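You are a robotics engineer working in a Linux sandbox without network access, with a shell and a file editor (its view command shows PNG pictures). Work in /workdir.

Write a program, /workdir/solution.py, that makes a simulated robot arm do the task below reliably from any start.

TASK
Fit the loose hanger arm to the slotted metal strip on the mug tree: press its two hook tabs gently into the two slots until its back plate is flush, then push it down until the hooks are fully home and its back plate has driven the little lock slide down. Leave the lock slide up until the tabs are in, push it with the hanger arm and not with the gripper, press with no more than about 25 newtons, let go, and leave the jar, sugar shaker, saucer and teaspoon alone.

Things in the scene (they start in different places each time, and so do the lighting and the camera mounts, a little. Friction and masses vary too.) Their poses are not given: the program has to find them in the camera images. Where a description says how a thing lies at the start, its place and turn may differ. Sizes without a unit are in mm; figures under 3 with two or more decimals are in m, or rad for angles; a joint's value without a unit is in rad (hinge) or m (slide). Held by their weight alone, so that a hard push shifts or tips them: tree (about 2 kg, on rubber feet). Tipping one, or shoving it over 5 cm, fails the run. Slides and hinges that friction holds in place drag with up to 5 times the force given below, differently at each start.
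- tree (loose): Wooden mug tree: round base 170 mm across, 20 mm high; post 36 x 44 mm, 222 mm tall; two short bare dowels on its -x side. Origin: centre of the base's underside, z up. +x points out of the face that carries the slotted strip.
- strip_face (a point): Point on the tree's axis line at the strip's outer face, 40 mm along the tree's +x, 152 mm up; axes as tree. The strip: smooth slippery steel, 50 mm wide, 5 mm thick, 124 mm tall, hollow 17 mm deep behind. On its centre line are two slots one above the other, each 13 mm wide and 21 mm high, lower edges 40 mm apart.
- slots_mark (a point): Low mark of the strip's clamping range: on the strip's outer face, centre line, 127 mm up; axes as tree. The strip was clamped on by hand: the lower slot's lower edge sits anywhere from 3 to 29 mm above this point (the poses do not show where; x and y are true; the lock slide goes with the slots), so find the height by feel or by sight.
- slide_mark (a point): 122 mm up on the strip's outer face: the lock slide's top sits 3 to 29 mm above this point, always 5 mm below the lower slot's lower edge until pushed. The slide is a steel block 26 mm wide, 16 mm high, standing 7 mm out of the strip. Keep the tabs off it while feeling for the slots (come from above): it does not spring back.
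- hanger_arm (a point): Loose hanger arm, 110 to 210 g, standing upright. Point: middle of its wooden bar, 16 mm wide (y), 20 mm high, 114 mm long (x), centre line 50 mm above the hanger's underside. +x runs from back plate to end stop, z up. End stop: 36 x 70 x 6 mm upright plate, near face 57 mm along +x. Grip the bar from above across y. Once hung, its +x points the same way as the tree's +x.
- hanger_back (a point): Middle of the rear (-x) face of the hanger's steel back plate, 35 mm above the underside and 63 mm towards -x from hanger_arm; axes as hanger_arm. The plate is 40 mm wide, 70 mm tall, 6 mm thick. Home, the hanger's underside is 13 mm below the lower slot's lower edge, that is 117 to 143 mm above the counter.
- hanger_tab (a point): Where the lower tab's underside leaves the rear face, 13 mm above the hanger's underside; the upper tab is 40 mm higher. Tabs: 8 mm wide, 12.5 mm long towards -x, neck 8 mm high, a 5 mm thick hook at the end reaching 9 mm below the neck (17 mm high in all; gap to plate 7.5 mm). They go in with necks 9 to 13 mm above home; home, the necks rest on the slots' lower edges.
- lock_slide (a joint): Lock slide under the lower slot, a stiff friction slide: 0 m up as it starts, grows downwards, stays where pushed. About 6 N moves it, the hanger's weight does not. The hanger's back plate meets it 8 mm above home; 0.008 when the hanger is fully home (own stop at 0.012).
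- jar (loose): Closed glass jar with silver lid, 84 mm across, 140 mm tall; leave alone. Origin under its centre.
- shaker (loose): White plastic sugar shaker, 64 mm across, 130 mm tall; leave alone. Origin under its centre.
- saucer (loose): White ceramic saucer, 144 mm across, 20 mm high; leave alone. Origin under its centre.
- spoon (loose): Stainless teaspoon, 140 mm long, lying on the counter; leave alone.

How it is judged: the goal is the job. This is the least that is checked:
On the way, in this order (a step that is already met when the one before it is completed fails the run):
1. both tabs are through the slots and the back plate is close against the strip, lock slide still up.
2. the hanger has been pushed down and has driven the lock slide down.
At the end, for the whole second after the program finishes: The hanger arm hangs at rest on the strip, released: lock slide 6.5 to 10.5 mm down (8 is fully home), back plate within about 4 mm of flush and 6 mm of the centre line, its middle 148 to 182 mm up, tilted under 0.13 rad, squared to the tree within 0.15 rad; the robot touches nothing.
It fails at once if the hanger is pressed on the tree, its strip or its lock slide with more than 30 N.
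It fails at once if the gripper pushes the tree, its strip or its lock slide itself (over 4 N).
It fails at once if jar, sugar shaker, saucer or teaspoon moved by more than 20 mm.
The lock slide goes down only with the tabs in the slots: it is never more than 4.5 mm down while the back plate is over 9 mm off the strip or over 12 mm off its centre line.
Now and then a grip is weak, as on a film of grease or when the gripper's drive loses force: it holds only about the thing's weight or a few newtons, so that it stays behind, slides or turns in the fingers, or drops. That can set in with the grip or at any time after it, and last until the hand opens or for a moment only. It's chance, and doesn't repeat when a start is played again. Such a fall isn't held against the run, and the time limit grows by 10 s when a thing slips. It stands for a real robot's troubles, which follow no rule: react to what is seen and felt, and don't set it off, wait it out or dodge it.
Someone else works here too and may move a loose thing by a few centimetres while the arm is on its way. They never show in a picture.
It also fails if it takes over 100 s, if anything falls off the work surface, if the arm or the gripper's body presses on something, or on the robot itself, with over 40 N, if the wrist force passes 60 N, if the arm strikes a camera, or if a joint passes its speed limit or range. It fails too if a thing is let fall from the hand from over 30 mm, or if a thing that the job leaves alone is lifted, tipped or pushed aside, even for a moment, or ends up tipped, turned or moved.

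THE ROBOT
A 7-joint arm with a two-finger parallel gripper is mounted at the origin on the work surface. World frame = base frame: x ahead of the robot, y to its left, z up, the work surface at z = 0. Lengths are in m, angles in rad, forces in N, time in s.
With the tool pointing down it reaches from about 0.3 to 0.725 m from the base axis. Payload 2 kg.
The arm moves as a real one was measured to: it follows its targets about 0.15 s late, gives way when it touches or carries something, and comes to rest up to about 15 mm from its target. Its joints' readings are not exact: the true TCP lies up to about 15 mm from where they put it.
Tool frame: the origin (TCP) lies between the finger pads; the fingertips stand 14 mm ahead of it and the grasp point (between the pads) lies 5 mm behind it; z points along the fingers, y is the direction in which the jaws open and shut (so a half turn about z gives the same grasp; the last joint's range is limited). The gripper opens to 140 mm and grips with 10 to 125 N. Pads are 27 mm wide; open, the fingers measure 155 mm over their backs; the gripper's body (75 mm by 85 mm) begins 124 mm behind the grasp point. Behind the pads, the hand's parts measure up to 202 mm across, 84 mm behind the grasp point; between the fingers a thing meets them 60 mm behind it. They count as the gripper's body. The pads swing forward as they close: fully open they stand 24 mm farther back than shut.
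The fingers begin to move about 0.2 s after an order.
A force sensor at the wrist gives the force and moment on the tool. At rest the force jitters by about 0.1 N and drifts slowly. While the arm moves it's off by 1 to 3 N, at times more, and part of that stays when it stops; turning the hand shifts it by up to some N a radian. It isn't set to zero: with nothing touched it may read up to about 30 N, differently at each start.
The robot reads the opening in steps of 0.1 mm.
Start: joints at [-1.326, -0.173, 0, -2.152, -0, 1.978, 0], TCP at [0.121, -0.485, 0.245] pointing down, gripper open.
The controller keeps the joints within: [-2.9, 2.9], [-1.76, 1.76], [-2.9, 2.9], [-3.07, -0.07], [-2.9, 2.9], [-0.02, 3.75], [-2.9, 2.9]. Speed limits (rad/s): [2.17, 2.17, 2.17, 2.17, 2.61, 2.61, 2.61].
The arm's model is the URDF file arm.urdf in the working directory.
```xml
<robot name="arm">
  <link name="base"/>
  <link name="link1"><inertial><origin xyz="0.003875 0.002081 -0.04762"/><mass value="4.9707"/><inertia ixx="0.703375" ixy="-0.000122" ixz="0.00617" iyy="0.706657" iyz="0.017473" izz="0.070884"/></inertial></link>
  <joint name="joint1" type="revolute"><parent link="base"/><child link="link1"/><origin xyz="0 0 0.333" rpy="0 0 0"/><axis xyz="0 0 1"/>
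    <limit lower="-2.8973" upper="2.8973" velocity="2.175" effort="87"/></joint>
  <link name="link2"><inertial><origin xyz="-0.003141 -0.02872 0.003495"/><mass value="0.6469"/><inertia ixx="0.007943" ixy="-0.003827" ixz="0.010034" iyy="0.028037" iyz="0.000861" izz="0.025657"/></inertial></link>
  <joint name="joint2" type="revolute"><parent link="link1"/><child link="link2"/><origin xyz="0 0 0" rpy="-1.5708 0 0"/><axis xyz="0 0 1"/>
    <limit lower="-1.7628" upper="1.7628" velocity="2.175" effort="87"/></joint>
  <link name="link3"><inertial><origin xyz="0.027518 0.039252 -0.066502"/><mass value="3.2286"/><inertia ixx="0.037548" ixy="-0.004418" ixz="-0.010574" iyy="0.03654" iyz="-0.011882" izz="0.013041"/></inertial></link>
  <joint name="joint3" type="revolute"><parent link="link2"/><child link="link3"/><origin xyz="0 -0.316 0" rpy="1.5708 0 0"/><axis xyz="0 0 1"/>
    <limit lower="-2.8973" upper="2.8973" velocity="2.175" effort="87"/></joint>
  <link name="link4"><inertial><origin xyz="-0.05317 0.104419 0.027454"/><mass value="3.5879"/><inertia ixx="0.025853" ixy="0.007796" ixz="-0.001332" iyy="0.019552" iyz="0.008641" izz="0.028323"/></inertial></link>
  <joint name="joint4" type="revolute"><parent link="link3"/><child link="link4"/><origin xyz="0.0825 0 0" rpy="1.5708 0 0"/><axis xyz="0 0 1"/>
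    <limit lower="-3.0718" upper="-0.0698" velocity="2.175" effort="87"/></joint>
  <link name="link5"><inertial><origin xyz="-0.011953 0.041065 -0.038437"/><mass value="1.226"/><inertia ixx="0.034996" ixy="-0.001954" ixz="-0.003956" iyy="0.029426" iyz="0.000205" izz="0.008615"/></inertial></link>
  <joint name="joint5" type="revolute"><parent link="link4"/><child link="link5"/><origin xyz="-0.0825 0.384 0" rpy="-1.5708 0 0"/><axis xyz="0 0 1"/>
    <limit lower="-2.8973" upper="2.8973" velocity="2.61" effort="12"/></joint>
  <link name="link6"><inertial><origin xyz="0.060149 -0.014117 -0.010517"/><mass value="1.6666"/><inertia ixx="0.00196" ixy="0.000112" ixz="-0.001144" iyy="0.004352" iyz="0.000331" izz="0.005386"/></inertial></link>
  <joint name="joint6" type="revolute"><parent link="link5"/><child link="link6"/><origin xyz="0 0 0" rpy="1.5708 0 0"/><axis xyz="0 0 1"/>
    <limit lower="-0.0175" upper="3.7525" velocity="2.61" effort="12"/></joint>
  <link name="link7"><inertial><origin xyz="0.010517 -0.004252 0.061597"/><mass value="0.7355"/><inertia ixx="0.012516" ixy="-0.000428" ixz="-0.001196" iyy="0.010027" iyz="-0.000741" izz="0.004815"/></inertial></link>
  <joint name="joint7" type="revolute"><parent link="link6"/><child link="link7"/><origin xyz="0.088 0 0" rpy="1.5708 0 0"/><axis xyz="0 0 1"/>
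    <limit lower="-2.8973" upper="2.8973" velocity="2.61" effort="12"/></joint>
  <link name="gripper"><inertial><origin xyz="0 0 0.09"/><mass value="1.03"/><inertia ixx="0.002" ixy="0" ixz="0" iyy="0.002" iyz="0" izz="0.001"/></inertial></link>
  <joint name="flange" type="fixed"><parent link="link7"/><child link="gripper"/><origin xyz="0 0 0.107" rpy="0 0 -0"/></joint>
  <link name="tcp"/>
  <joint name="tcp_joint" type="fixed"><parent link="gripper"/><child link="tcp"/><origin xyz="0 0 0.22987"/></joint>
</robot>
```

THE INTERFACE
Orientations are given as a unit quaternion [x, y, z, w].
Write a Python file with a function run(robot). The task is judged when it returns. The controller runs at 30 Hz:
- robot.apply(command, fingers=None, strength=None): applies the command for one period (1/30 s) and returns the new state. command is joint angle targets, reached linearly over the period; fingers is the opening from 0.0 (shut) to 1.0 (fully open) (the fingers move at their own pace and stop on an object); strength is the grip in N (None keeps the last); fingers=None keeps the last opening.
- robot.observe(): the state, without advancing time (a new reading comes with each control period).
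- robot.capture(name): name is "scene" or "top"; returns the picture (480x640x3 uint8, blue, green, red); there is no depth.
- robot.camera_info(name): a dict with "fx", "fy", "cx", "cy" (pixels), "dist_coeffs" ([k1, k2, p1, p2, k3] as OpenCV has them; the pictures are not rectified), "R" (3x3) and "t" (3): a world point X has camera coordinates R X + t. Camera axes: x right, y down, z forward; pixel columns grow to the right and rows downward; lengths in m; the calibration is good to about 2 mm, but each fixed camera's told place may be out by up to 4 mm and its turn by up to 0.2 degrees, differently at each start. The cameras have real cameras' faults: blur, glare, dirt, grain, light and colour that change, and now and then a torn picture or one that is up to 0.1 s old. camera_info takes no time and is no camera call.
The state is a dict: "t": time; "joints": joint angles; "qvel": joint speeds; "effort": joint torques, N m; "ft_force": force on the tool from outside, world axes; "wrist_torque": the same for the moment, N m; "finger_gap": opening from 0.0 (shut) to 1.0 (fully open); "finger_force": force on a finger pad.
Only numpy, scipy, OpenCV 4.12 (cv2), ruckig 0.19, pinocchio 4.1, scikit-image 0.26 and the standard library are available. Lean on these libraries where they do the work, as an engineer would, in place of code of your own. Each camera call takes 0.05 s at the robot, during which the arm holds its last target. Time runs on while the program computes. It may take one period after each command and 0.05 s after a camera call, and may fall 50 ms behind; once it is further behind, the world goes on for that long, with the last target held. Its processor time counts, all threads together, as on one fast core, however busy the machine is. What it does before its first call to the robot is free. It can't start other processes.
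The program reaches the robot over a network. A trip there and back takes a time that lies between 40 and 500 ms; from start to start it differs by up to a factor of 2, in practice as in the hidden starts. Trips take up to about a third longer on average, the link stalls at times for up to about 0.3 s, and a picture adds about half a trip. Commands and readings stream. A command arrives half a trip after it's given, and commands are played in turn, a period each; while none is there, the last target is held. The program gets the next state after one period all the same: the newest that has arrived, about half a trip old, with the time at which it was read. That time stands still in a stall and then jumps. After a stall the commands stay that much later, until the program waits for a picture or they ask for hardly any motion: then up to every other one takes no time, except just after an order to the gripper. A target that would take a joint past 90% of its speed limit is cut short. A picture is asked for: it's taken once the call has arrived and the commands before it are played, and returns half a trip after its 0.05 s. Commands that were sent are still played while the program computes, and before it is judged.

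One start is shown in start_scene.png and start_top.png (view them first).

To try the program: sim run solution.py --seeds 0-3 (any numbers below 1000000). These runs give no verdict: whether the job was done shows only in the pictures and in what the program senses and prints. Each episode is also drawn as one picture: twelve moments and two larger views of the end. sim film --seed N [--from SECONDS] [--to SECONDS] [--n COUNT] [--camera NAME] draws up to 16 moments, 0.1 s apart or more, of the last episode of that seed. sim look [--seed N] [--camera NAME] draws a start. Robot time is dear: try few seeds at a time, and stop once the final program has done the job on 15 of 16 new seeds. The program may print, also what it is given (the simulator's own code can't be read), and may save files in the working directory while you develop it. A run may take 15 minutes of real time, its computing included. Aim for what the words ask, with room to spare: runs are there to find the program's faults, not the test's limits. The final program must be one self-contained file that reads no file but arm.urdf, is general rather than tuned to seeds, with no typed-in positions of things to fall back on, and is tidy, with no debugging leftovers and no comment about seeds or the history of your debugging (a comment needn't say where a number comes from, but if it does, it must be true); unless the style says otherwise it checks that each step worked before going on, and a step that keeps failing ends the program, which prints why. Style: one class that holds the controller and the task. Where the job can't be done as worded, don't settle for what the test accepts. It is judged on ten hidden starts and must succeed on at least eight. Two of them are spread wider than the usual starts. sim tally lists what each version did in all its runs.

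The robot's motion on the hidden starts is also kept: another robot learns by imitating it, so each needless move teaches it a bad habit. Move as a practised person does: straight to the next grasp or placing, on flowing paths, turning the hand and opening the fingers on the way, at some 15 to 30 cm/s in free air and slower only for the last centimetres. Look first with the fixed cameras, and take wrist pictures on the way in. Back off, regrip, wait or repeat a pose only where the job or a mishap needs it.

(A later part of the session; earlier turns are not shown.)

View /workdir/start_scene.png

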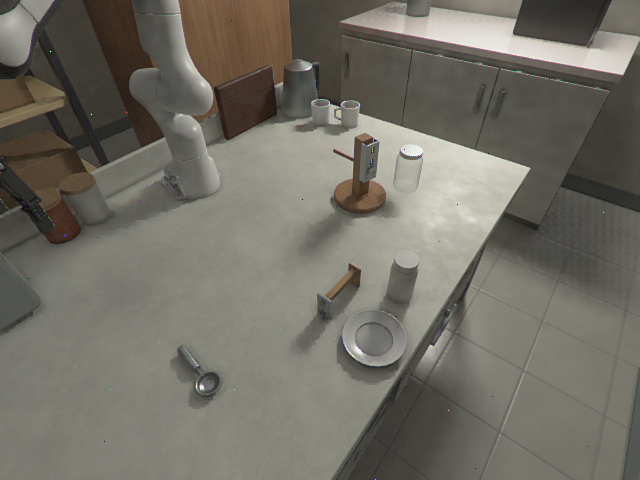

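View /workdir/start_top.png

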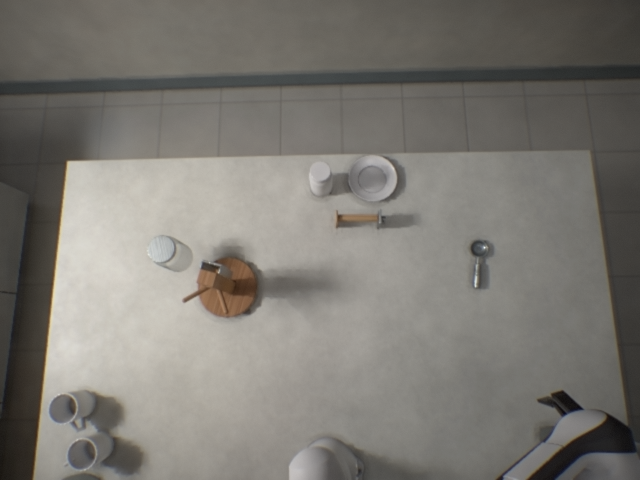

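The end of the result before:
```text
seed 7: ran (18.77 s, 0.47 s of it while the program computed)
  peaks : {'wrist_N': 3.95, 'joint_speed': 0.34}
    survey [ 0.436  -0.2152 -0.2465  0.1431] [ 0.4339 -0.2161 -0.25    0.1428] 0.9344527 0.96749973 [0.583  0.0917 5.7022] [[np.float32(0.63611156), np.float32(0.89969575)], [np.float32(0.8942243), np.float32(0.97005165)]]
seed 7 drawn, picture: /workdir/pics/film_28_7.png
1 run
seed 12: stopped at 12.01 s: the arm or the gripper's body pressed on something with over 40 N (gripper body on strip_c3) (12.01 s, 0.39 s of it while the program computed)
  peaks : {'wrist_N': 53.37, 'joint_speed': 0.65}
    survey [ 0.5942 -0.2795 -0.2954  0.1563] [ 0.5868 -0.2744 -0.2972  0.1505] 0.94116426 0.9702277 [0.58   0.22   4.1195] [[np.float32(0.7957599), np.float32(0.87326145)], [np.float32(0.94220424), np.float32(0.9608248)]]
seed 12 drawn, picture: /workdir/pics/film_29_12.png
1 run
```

```bash
cd /workdir; cat > dev/an.py <<'EOF'
import sys, pickle; sys.path.insert(0,'/workdir')
import numpy as np, cv2, solution as S, pinocchio as pin
np.set_printoptions(precision=4,suppress=True,linewidth=220)
M=pin.buildModelFromUrdf('/workdir/arm.urdf'); D=M.createData(); F=M.getFrameId('tcp')
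def fk(q):
    pin.framesForwardKinematics(M,D,np.array(q)); return D.oMf[F].homogeneous.copy()
def load(s): return pickle.load(open(f'/workdir/data/s{s}.pkl','rb'))
def view(d,i): p=d['pics'][i]; return S.make_view(d['info'][p['cam']],p['im'])
def overlay(v,bodies,centre,size=110,z=5,lines=True):
    cx,cy=np.clip(centre,size//2,[640-size//2,480-size//2]).astype(int); roi=x0,y0,x1,y1=(cx-size//2,cy-size//2,cx+size//2,cy+size//2)
    im=cv2.resize(v['image'][y0:y1,x0:x1],None,fx=z,fy=z,interpolation=cv2.INTER_CUBIC)
    im=(255*np.clip(im/np.percentile(im,95),0,1)**.7).astype(np.uint8)
    if lines:
        old=S.FINE; S.FINE=z; lab=S.draw(v,bodies,roi); S.FINE=old
        e=(lab!=np.roll(lab,1,0))|(lab!=np.roll(lab,1,1)); im[e]=im[e]//2+np.array([0,127,0],np.uint8)
    return im
def sheet(ims,n,f='/workdir/pics/z.png'):
    ims=ims+[np.zeros_like(ims[0])]*(-len(ims)%n); cv2.imwrite(f,np.vstack([np.hstack(ims[i:i+n]) for i in range(0,len(ims),n)]))
def plot(rows,t,marks=(),f='/workdir/pics/p.png',W=1800,H=230):
    im=np.full((H*len(rows),W,3),255,np.uint8); X=60+(t-t[0])/(t[-1]-t[0])*(W-70)
    cols=[(0,0,220),(0,160,0),(220,0,0),(0,150,220),(200,0,200),(150,150,0),(0,0,0)]
    for r,(name,Y,*lim) in enumerate(rows):
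        Y=np.array(Y).reshape(len(t),-1); lo,hi=lim[0] if lim else (Y.min(),Y.max()+1e-9); py=lambda y:r*H+H-12-(np.clip(y,lo,hi)-lo)/(hi-lo)*(H-24)
        st=10**np.floor(np.log10((hi-lo)/2.5)); st*=1 if (hi-lo)/st<9 else 2 if (hi-lo)/st<17 else 5
        for g in np.arange(np.ceil(lo/st)*st,hi,st): cv2.line(im,(60,int(py(g))),(W,int(py(g))),(220,220,220)); cv2.putText(im,'%g'%round(g,4),(2,int(py(g))+4),0,.4,(0,0,0))
        for s in range(int(t[0])+1,int(t[-1])+1): x=int(np.interp(s,t,X)); cv2.line(im,(x,r*H),(x,r*H+H),(220,220,220)); cv2.putText(im,str(s),(x,r*H+H-2),0,.4,(0,0,0))
        for k in range(Y.shape[1]): cv2.polylines(im,[np.c_[X,py(Y[:,k])].astype(np.int32)],False,cols[k],1,cv2.LINE_AA)
        cv2.putText(im,name,(70,r*H+16),0,.5,(0,0,0)); cv2.line(im,(0,r*H),(W,r*H),(0,0,0))
    for k,(i,n) in enumerate(marks): cv2.line(im,(int(X[i]),0),(int(X[i]),im.shape[0]),(200,180,120)); cv2.putText(im,n,(int(X[i]),32+14*(k%4)),0,.4,(90,0,0))
    cv2.imwrite(f,im)
if __name__=='__main__':
    d=load(sys.argv[1]); L=d['log']; lag=int(sys.argv[2]) if len(sys.argv)>2 else 5
    t=np.array([l['state']['t'] for l in L]); T=[fk(l['state']['joints']) for l in L]
    E=np.array([S.difference(T[i],L[max(i-lag,0)]['target']) for i in range(len(L))])
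    marks=[(i,L[i]['ph']) for i in range(len(L)) if i==0 or L[i]['ph']!=L[i-1]['ph']]
    plot([('pos',[x[:3,3] for x in T]),('err mm',E[:,:3]*1e3,(-8,8)),('err mrad',E[:,3:]*1e3,(-30,30)),('trim',[l['trim']*[1e3,1e3,1e3,100,100,100] for l in L]),('force',[l['state']['ft_force']-l['zero'] for l in L]),('q',[l['state']['joints'] for l in L]),('grip',[[l['state']['finger_gap']*140,l['state']['finger_force']] for l in L])],t,marks)
EOF
python3 dev/an.py 7; ls data/*.pkl
```

View /workdir/pics/p.png

View /workdir/pics/film_29_12.png

```text
data/e1_548.pkl
data/s7.pkl
```

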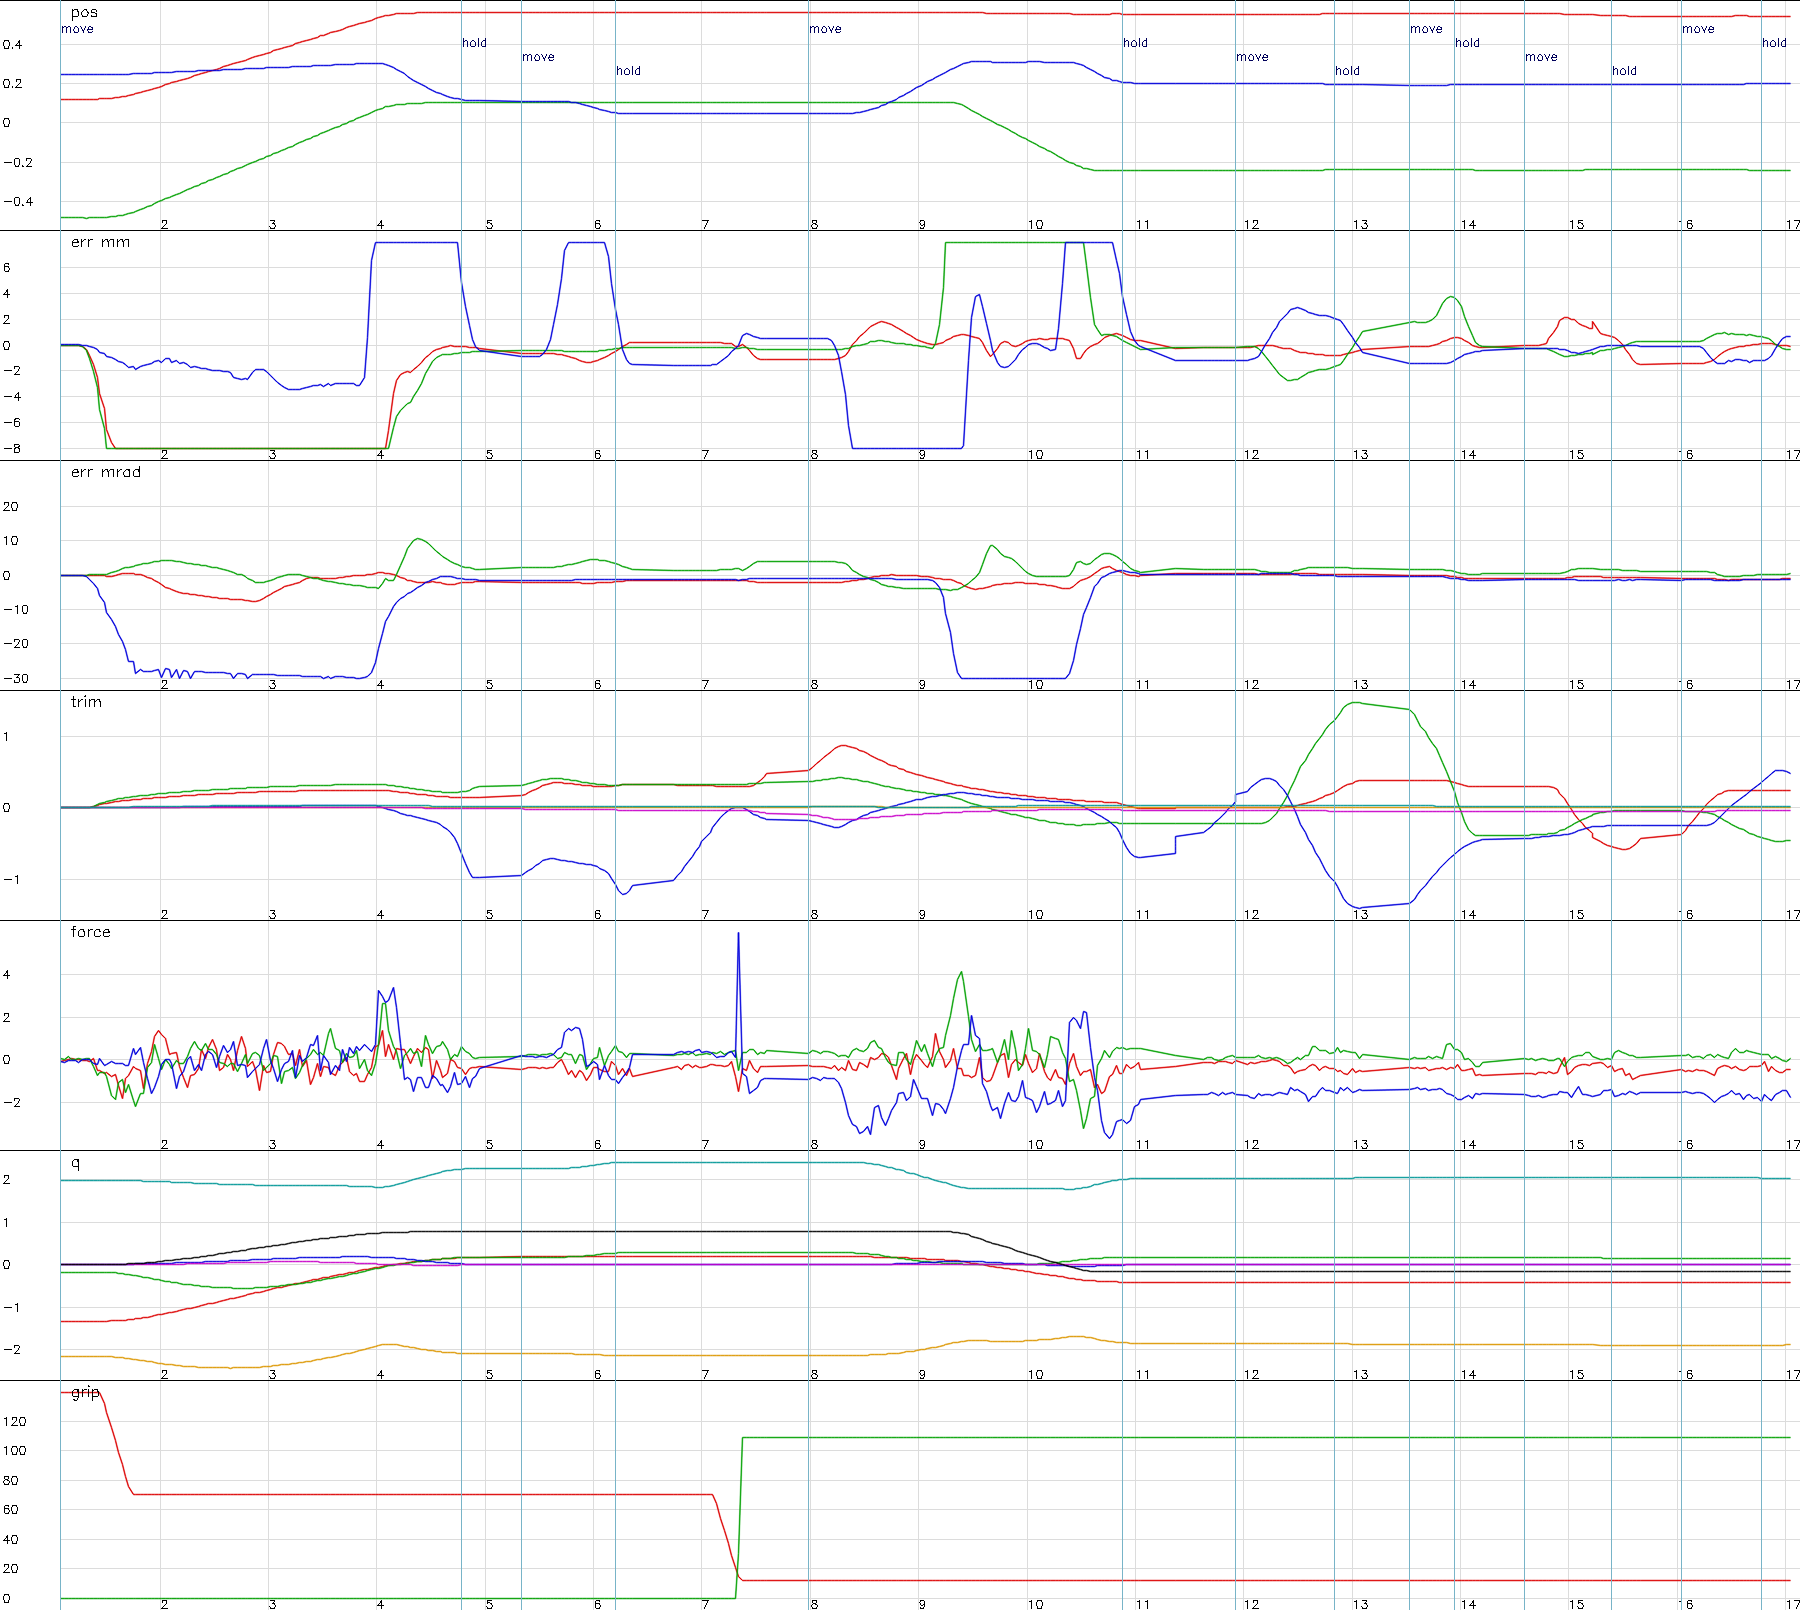

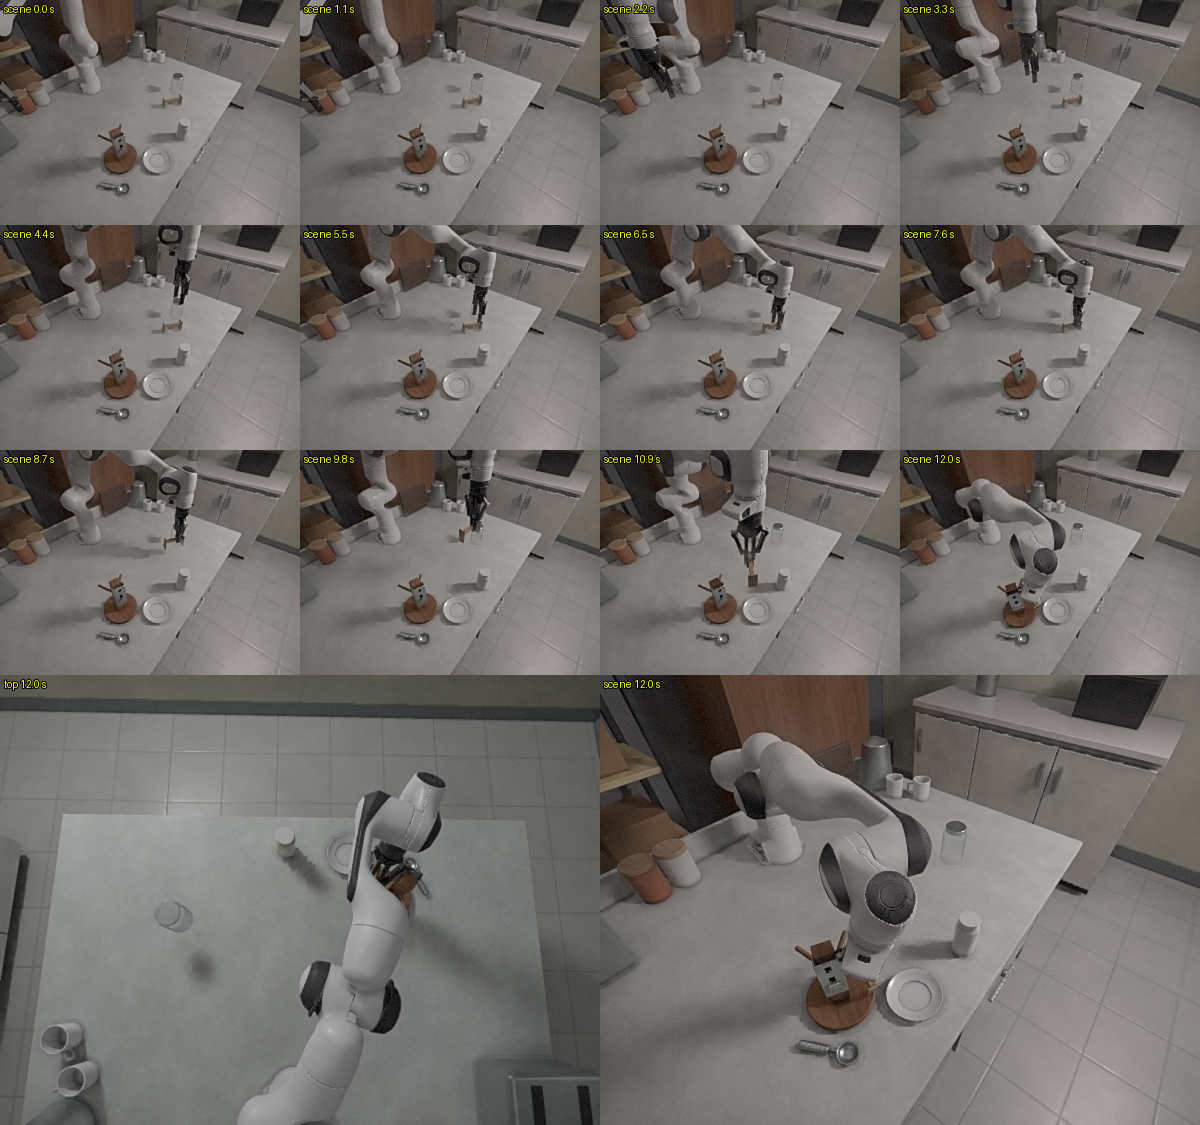

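```bash
cd /workdir; cat > dev/t3.py <<'EOF'
import sys; sys.path.insert(0,'/workdir/dev')
from an import *
d=load(7); ims=[]
for i in (2,4,5):
    v=view(d,i); p=d['pics'][i]; T=fk(p['state']['joints'])
    b=S.hand_bodies(v,T,p['state']['finger_gap']*.14)
    for l in(False,True): ims.append(overlay(v,b,S.project(v,T[:3,3])+[0,-12],110,8,l))
sheet(ims[::2]+ims[1::2],3)
L=d['log'];t=np.array([l['state']['t'] for l in L]); Q=np.array([l['state']['joints'] for l in L]); V=np.array([l['state']['qvel'] for l in L]); E=np.array([l['state']['effort'] for l in L])
A=np.gradient(V,axis=0)*30; tau=E-np.array([pin.rnea(M,D,q,v,a).copy() for q,v,a in zip(Q,V,A)])
for j in range(7): print(j,[np.median(tau[(V[:,j]*sg>.01)&(t<8),j]).round(2) for sg in(1,-1)])
print([round(p['state']['t'],2) for p in d['pics']])
EOF
python3 dev/t3.py 2>/dev/null
```

View /workdir/pics/z.png

```text
0 [np.float64(1.21), np.float64(nan)]
1 [np.float64(0.02), np.float64(-2.71)]
2 [np.float64(0.69), np.float64(-0.63)]
3 [np.float64(1.46), np.float64(-0.32)]
4 [np.float64(1.02), np.float64(-0.78)]
5 [np.float64(0.91), np.float64(-0.75)]
6 [np.float64(0.36), np.float64(-0.38)]
[0.24, 0.57, 5.3, 6.71, 7.96, 11.37, 13.51, 14.56, 16.01, 17.38]
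```

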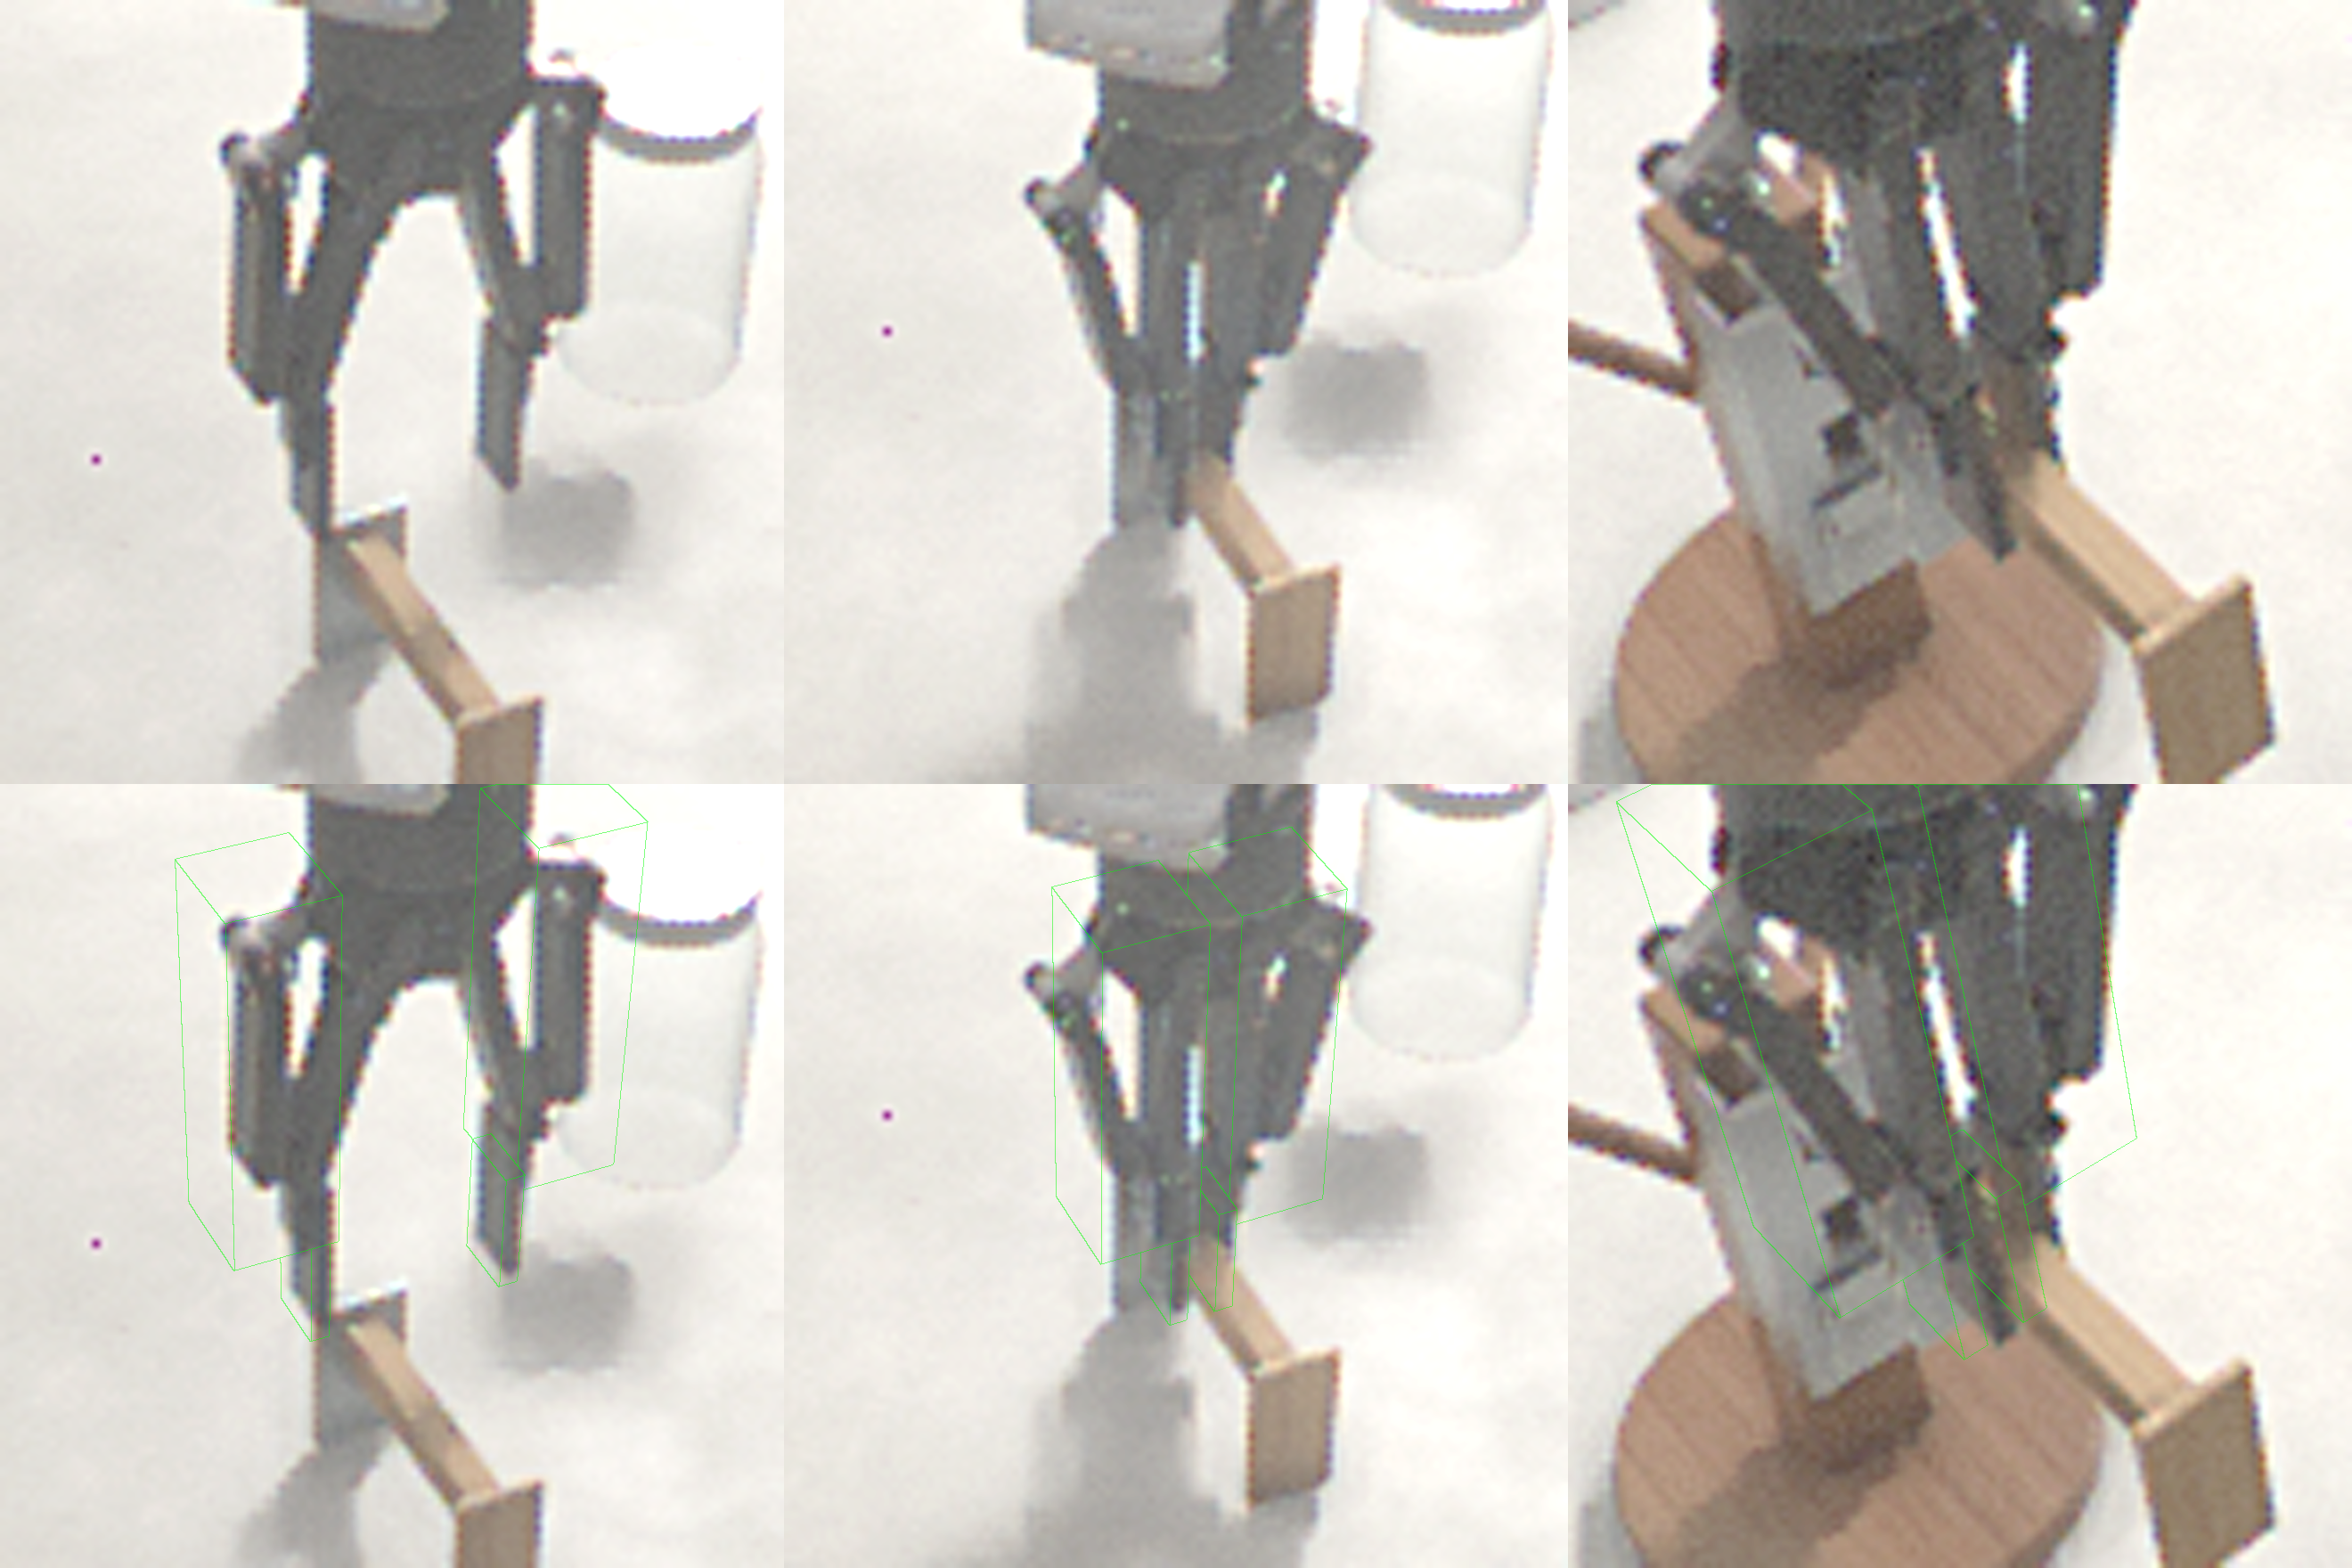

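```bash
cd /workdir; cat > dev/t4.py <<'EOF'
import sys; sys.path.insert(0,'/workdir/dev')
from an import *
from multiprocessing import Pool
from solution import *
def slab(name,outline,hw):
    o=np.array(outline,float)
    if np.cross(np.r_[o[1]-o[0],0],np.r_[o[2]-o[1],0])[2]<0: o=o[::-1]
    a,b=np.c_[np.full(4,-hw),o],np.c_[np.full(4,hw),o]
    return [(q,name,(0,0,0)) for q in [b,a[::-1]]+[[a[i-1],a[i],b[i],b[i-1]] for i in range(4)]]
def link(name,a,b,th,hw,ext=0):
    u=(b-a)/np.linalg.norm(b-a); n=np.array([-u[1],u[0]])*th/2; a=a-u*ext; b=b+u*ext
    return slab(name,[a-n,b-n,b+n,a+n],hw)
names='zi zo ti wi to wo ey ez tip root len wf eo oy iy'.split()
P0=np.array([-158.5,-165,12,17.5,11,13.5,31.7,56,7,12,68,13.5,4,30.6,12.7])
def finger(gap,P):
    zi,zo,ti,wi,to,wo,el,ea,tip,root,ln,wf,eo,oy,iy=P
    phi=np.arcsin(gap/.2-.049); d=100*np.array([np.sin(phi),np.cos(phi)]); y=gap*500; z=14+d[1]-99.9
    I=np.array([iy,zi]); O=np.array([oy,zo]); E=O+el*np.array([np.sin(phi+np.radians(ea)),np.cos(phi+np.radians(ea))])
    return solid(link('finger',I,I+d,ti,wi,3)+link('finger',E,O+d,to,wo,eo)+link('finger',I+d,O+d,11,wf)+slab('finger',[(y,z),(y+tip,z),(y+root,z-ln),(y,z-ln)],wf)+link('ignore',O,E,16,20,8))
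PALM=solid(rod('ignore',(0,0,-330),(0,0,-135),48,12,1))
def bodies(v,T,gap,P,mid=()):
    f=finger(gap,P); fs=[(f,T@pose(yaw=a)) for a in(0,np.pi)]
    if (v['eye']-T[:3,3])@T[:3,1]>0: fs.reverse()
    return [fs[0],*mid,fs[1],(PALM,T)]
d=load(7); e=pickle.load(open('data/e1_548.pkl','rb'))
items=[(view(d,i),d['pics'][i]['state']) for i in(2,3,4,5,7)]+[(make_view(e['info'][c],im),s) for n,c,im,s in e['pics'] if c=='scene' and n in('hover','front','touch')]
def one(k):
    v,s=items[k]; T=fk(s['joints']); gap=s['finger_gap']*.14
    roi=window(v,bodies(v,T,gap,P0)[:2],8)
    p,_,q0=fit(v,lambda p:bodies(v,nudged(T,p),gap,P0),np.zeros(3),[.005]*3,[MM]*3,[2,2,1,1,0],roi)
    p,C,q=fit(v,lambda p:bodies(v,nudged(T,p[:3],p[3:6]),gap,p[6:]),np.r_[p,0,0,0,P0],[.003]*3+[.01]*3+[4]*len(P0),[MM]*3+[.02]*3+[1]*len(P0),[1,1,1,0,0,0,0],roi)
    print(k,(p[:6]*1e3).round(1),p[6:].round(1),round(q0,2),round(q,2))
    return overlay(v,bodies(v,nudged(T,p[:3],p[3:6]),gap,p[6:]),project(v,T[:3,3])+[0,-25],100,5),p,np.diag(C)
if __name__=='__main__':
    print(names)
    with Pool(4) as Pl: R=Pl.map(one,range(len(items)))
    sheet([r[0] for r in R],4); w=1/np.array([r[2] for r in R]); print(((np.array([r[1] for r in R])*w).sum(0)/w.sum(0))[6:].round(1))
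EOF
OMP_NUM_THREADS=1 python3 dev/t4.py
```

View /workdir/pics/z.png

```text
['zi', 'zo', 'ti', 'wi', 'to', 'wo', 'ey', 'ez', 'tip', 'root', 'len', 'wf', 'eo', 'oy', 'iy']
1 [-3.8  9.6 -3.4  0.5 -5.4 -0.9] [-157.9 -163.5    8.7   11.7    9.4   12.    26.7   54.9    6.6   11.7   67.5   11.8    5.4   29.5   11.8] 0.19 0.45
5 [ 0.8  5.  -1.4 -3.6  2.9 -3.2] [-155.6 -165.2   13.3   14.5   11.1   14.    31.7   56.2    7.5   12.1   68.3   11.6    4.2   30.6   14.2] 0.25 0.31
3 [  1.4  10.   -0.1   2.3 -10.9  -2.3] [-155.5 -164.     8.3   22.5   10.5   14.2   26.7   51.8    5.    11.9   69.3   11.6    7.1   29.7   10.6] 0.02 0.21
7 [ 3.5  6.2  1.2 -5.1  0.4  0.3] [-159.1 -164.7   13.4   19.7   10.7   11.2   30.9   55.7    9.3   14.    68.    12.6    5.2   29.2   11.4] 0.14 0.19
2 [-1.1  4.3  5.1 -1.8 -0.8  2.6] [-159.6 -160.5   10.3   16.1    9.2   13.4   28.6   53.4    3.8   13.3   67.1   10.6    6.4   29.1    6. ] 0.14 0.29
6 [ 3.1  8.8 -2.4  3.1 -3.8  1.7] [-160.6 -163.5   11.3   16.1   11.    12.3   30.4   55.2    7.6   11.1   67.9   11.7    4.1   32.2   12.7] 0.23 0.28
0 [-5.9 14.5 -6.9 -0.4 -3.5  0.7] [-158.  -162.3    8.7   13.     9.4   13.    27.3   52.8    6.2   12.6   65.7   10.7    3.6   30.1   12.1] 0.21 0.54
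4 [  0.7  11.6   4.1   1.6 -12.    1.2] [-158.3 -156.7   12.4   15.7    9.4    9.7   26.6   53.7    4.5   13.3   67.9   11.5    9.5   30.9   10.6] 0.04 0.24
[-157.9 -162.    10.2   15.7    9.7   12.2   27.6   54.     5.5   12.6   67.4   11.6    6.    30.    11. ]
```

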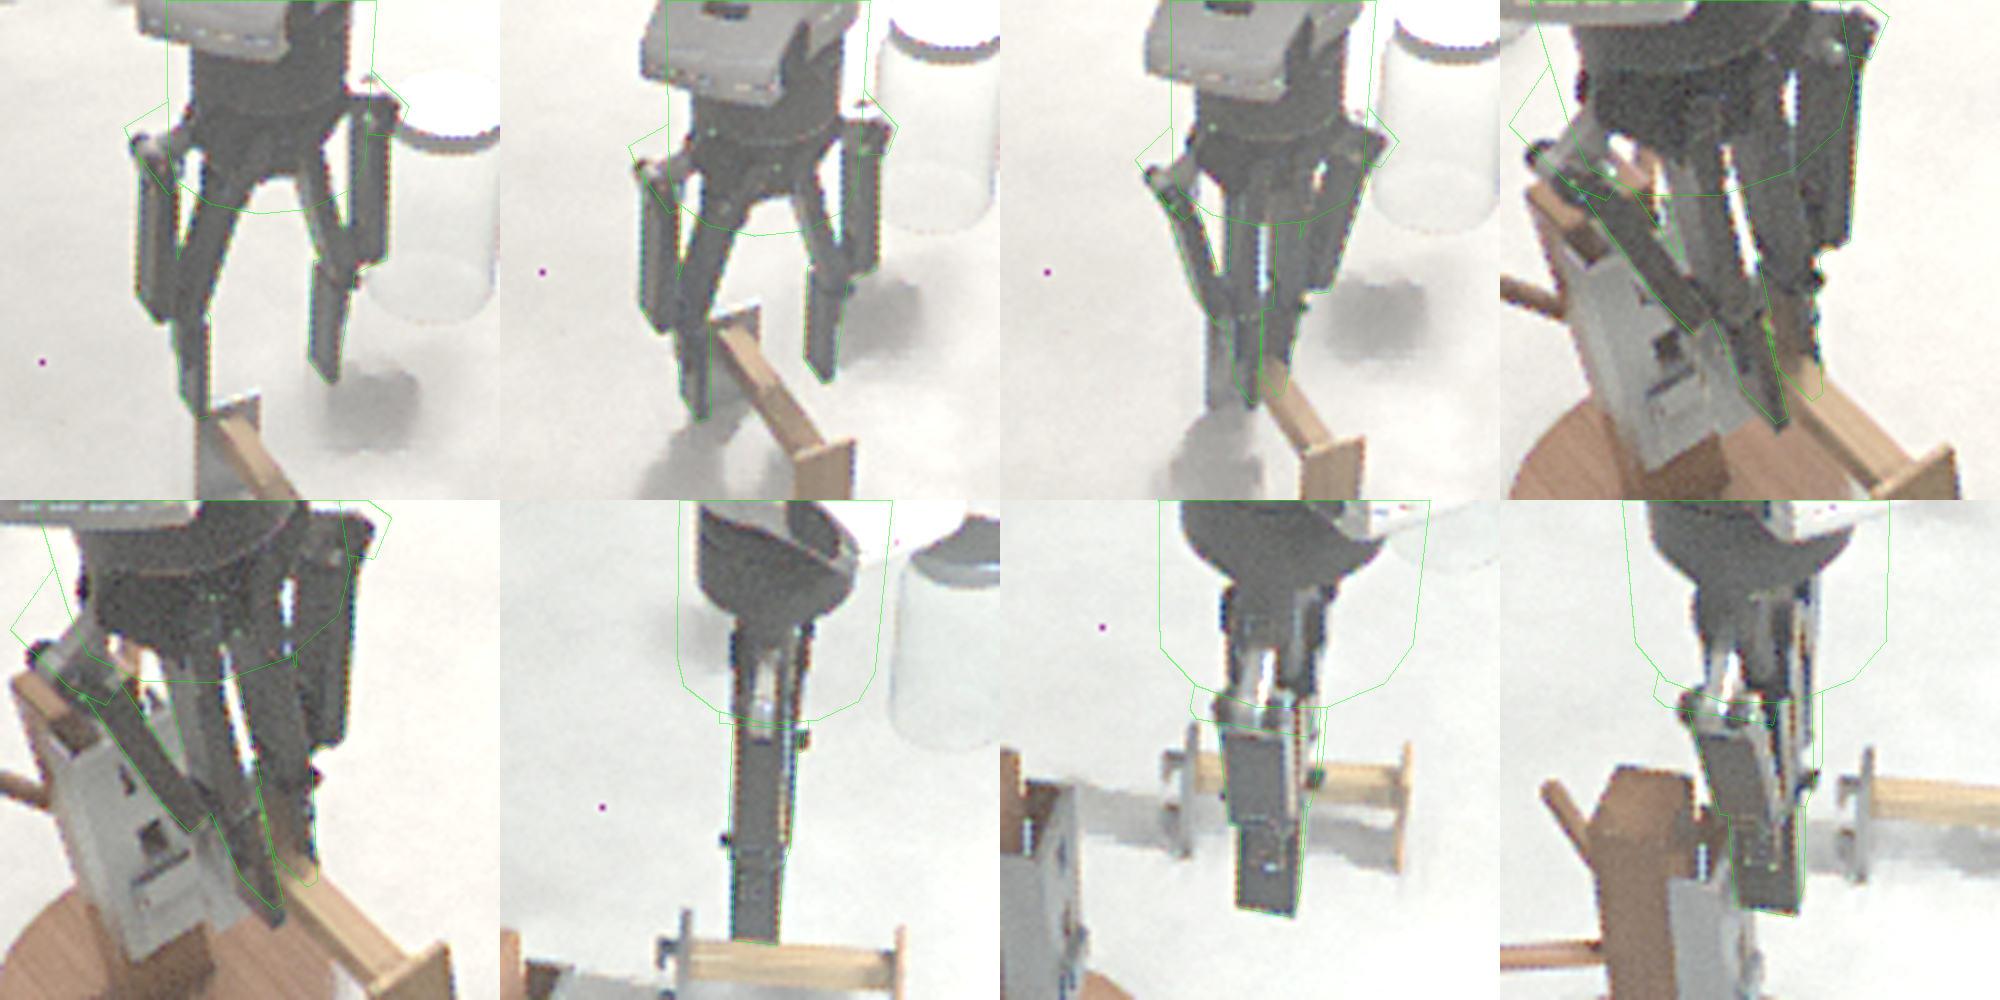

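```bash
cd /workdir; cat > dev/t5.py <<'EOF'
import sys; sys.path.insert(0,'/workdir/dev')
from t4 import *
import json
res=json.load(open('dev/res.json'))
def resid(v,b,roi,gam,psf,ch,pre=0):
    x0,y0,x1,y1=roi; h,w=y1-y0,x1-x0
    im=(v['image'][y0:y1,x0:x1].astype(np.float32)/128)**gam*128/gam
    im={'Y':im.mean(2),'G':im[...,1],'C':im[...,2]-im[...,0],'L':im@np.float32([.114,.587,.299])}[ch]
    n=len(shades_named(b,'x')); pixel=(np.arange(h*FINE)//FINE*w)[:,None]+np.arange(w*FINE)//FINE
    cover=np.bincount((pixel*n+draw(v,b,roi)).ravel(),minlength=h*w*n).reshape(h,w,n).astype(np.float32)/16
    near=cv2.dilate((cover[...,0]<1).astype(np.uint8),np.ones((5,5)))>0
    A=band_pass(cover[...,1:].copy(),np.hypot(psf,pre),2.5)[near]; y=band_pass(im,pre,2.5)[near]
    r=y-A@np.linalg.lstsq(A,y,rcond=1e-4)[0]; R=np.zeros((h,w)); R[near]=r; Y=np.zeros((h,w)); Y[near]=y
    return 1-(r@r)/(y@y),Y,R
sets=[]
for s in range(0,26,2):
    info=json.load(open('data/g%03d_info.json'%s))
    for k,c in enumerate(('scene','top')):
        v=make_view(info[c],cv2.imread('data/g%03d_%s0.png'%(s,c))); b=[(HANGER,standing(res[str(s)][2+k]))]; sets.append((c,v,b,window(v,b,9)))
for cam in('scene','top'):
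  for ch in 'YGLC':
    for gam in(1,2.2):
        print(cam,ch,gam,[round(float(np.mean([resid(v,b,r,gam,psf,ch)[0] for c,v,b,r in sets if c==cam])),3) for psf in(.2,.4,.5,.6,.7,.85,1,1.2,1.5)])
ims=[]
for s in(12,2):
    c,v,b,roi=sets[s]; b=tree_bodies(v,res[str(s)][0]); roi=window(v,b,9)
    for ch in 'YC':
        _,Y,R=resid(v,b,roi,1,.7,ch); ims+=[cv2.resize(np.clip(128+x*5,0,255).astype(np.uint8),(450,560),interpolation=cv2.INTER_NEAREST) for x in(Y,R)]
sheet(ims,4)
EOF
OMP_NUM_THREADS=1 python3 dev/t5.py
```

View /workdir/pics/z.png

```text
scene Y 1 [0.58, 0.593, 0.607, 0.613, 0.611, 0.6, 0.585, 0.56, 0.516]
scene Y 2.2 [0.578, 0.588, 0.6, 0.602, 0.598, 0.585, 0.569, 0.542, 0.498]
scene G 1 [0.561, 0.57, 0.58, 0.581, 0.576, 0.561, 0.543, 0.515, 0.47]
scene G 2.2 [0.557, 0.565, 0.572, 0.571, 0.563, 0.547, 0.528, 0.499, 0.455]
scene L 1 [0.572, 0.583, 0.596, 0.599, 0.595, 0.583, 0.566, 0.54, 0.495]
scene L 2.2 [0.569, 0.578, 0.588, 0.589, 0.583, 0.569, 0.552, 0.525, 0.48]
scene C 1 [0.358, 0.369, 0.385, 0.395, 0.399, 0.398, 0.393, 0.381, 0.357]
scene C 2.2 [0.406, 0.417, 0.431, 0.439, 0.441, 0.437, 0.428, 0.412, 0.382]
top Y 1 [0.41, 0.427, 0.451, 0.469, 0.479, 0.484, 0.484, 0.477, 0.459]
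top Y 2.2 [0.405, 0.422, 0.446, 0.463, 0.473, 0.479, 0.479, 0.473, 0.455]
top G 1 [0.409, 0.425, 0.45, 0.468, 0.477, 0.483, 0.483, 0.476, 0.457]
top G 2.2 [0.405, 0.421, 0.445, 0.463, 0.473, 0.479, 0.479, 0.473, 0.455]
top L 1 [0.409, 0.426, 0.45, 0.468, 0.478, 0.484, 0.484, 0.478, 0.459]
top L 2.2 [0.404, 0.42, 0.445, 0.463, 0.473, 0.479, 0.48, 0.474, 0.456]
top C 1 [0.64, 0.675, 0.73, 0.776, 0.81, 0.849, 0.878, 0.904, 0.922]
top C 2.2 [0.559, 0.592, 0.643, 0.688, 0.721, 0.758, 0.785, 0.81, 0.826]
```

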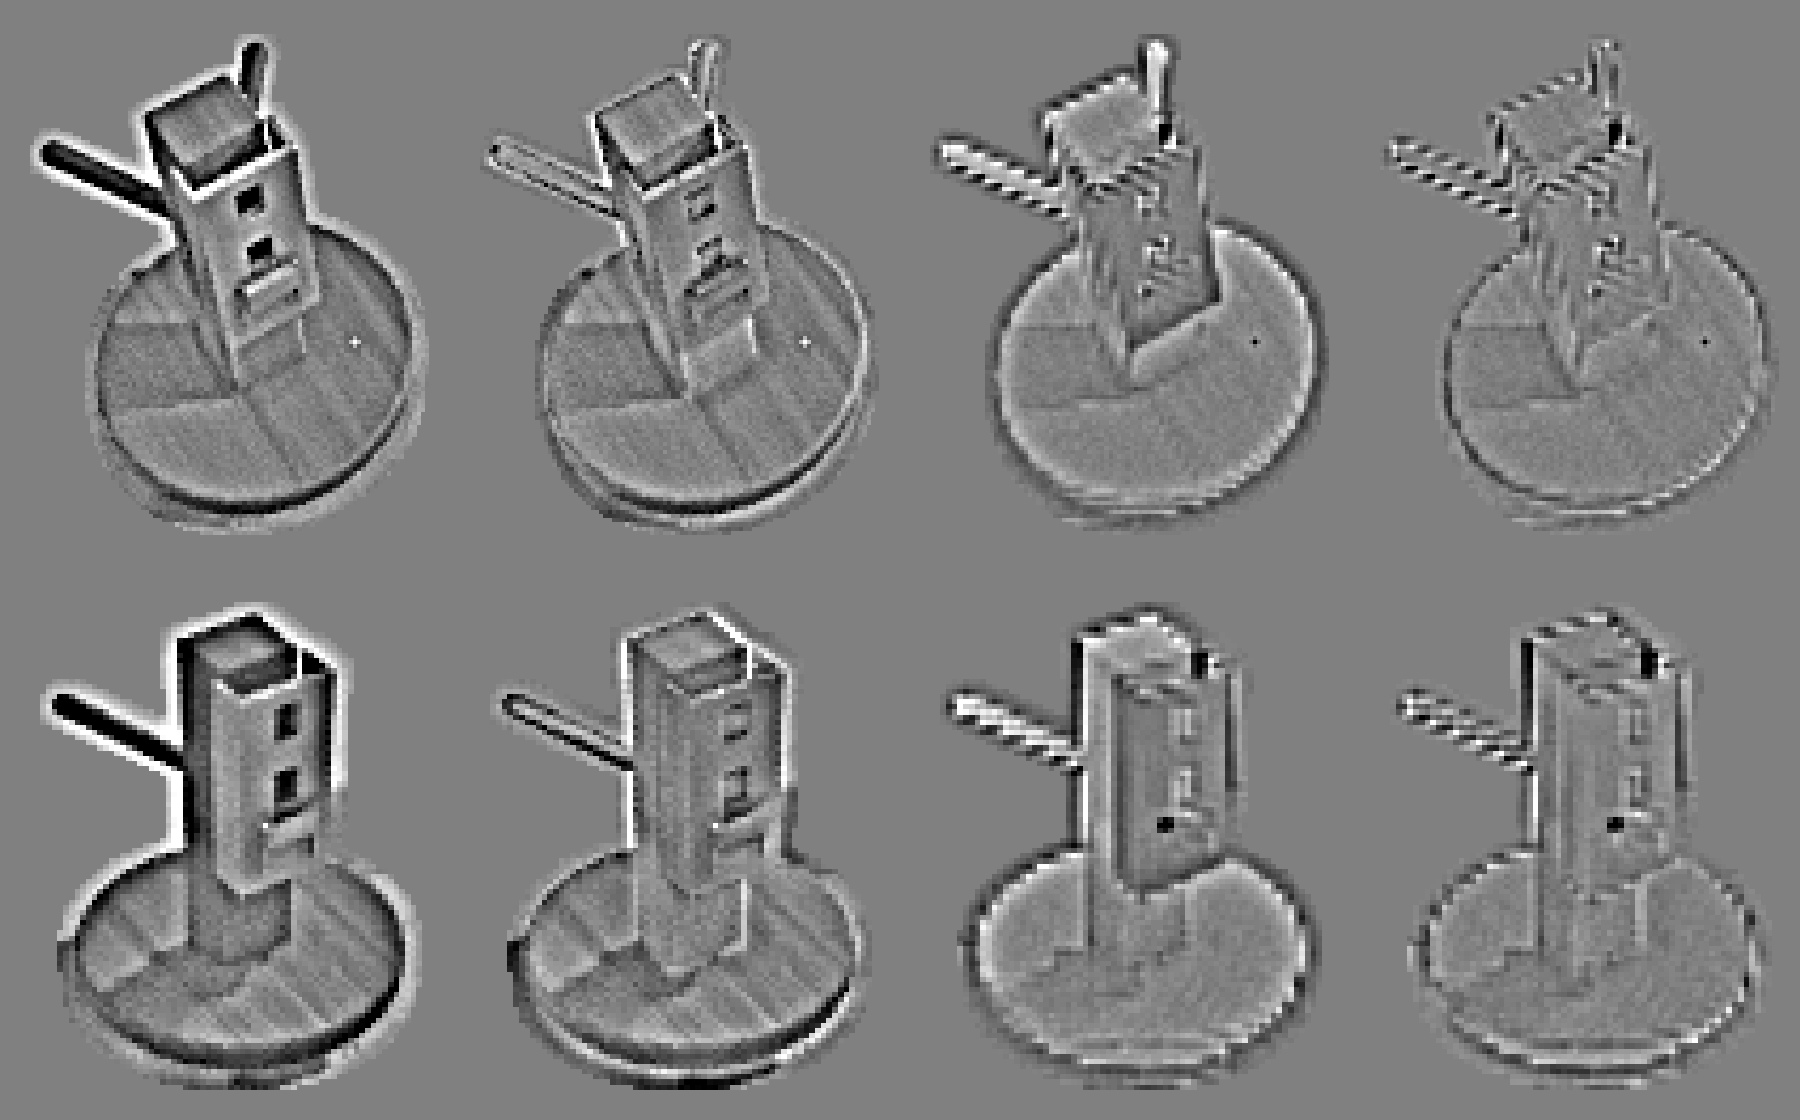

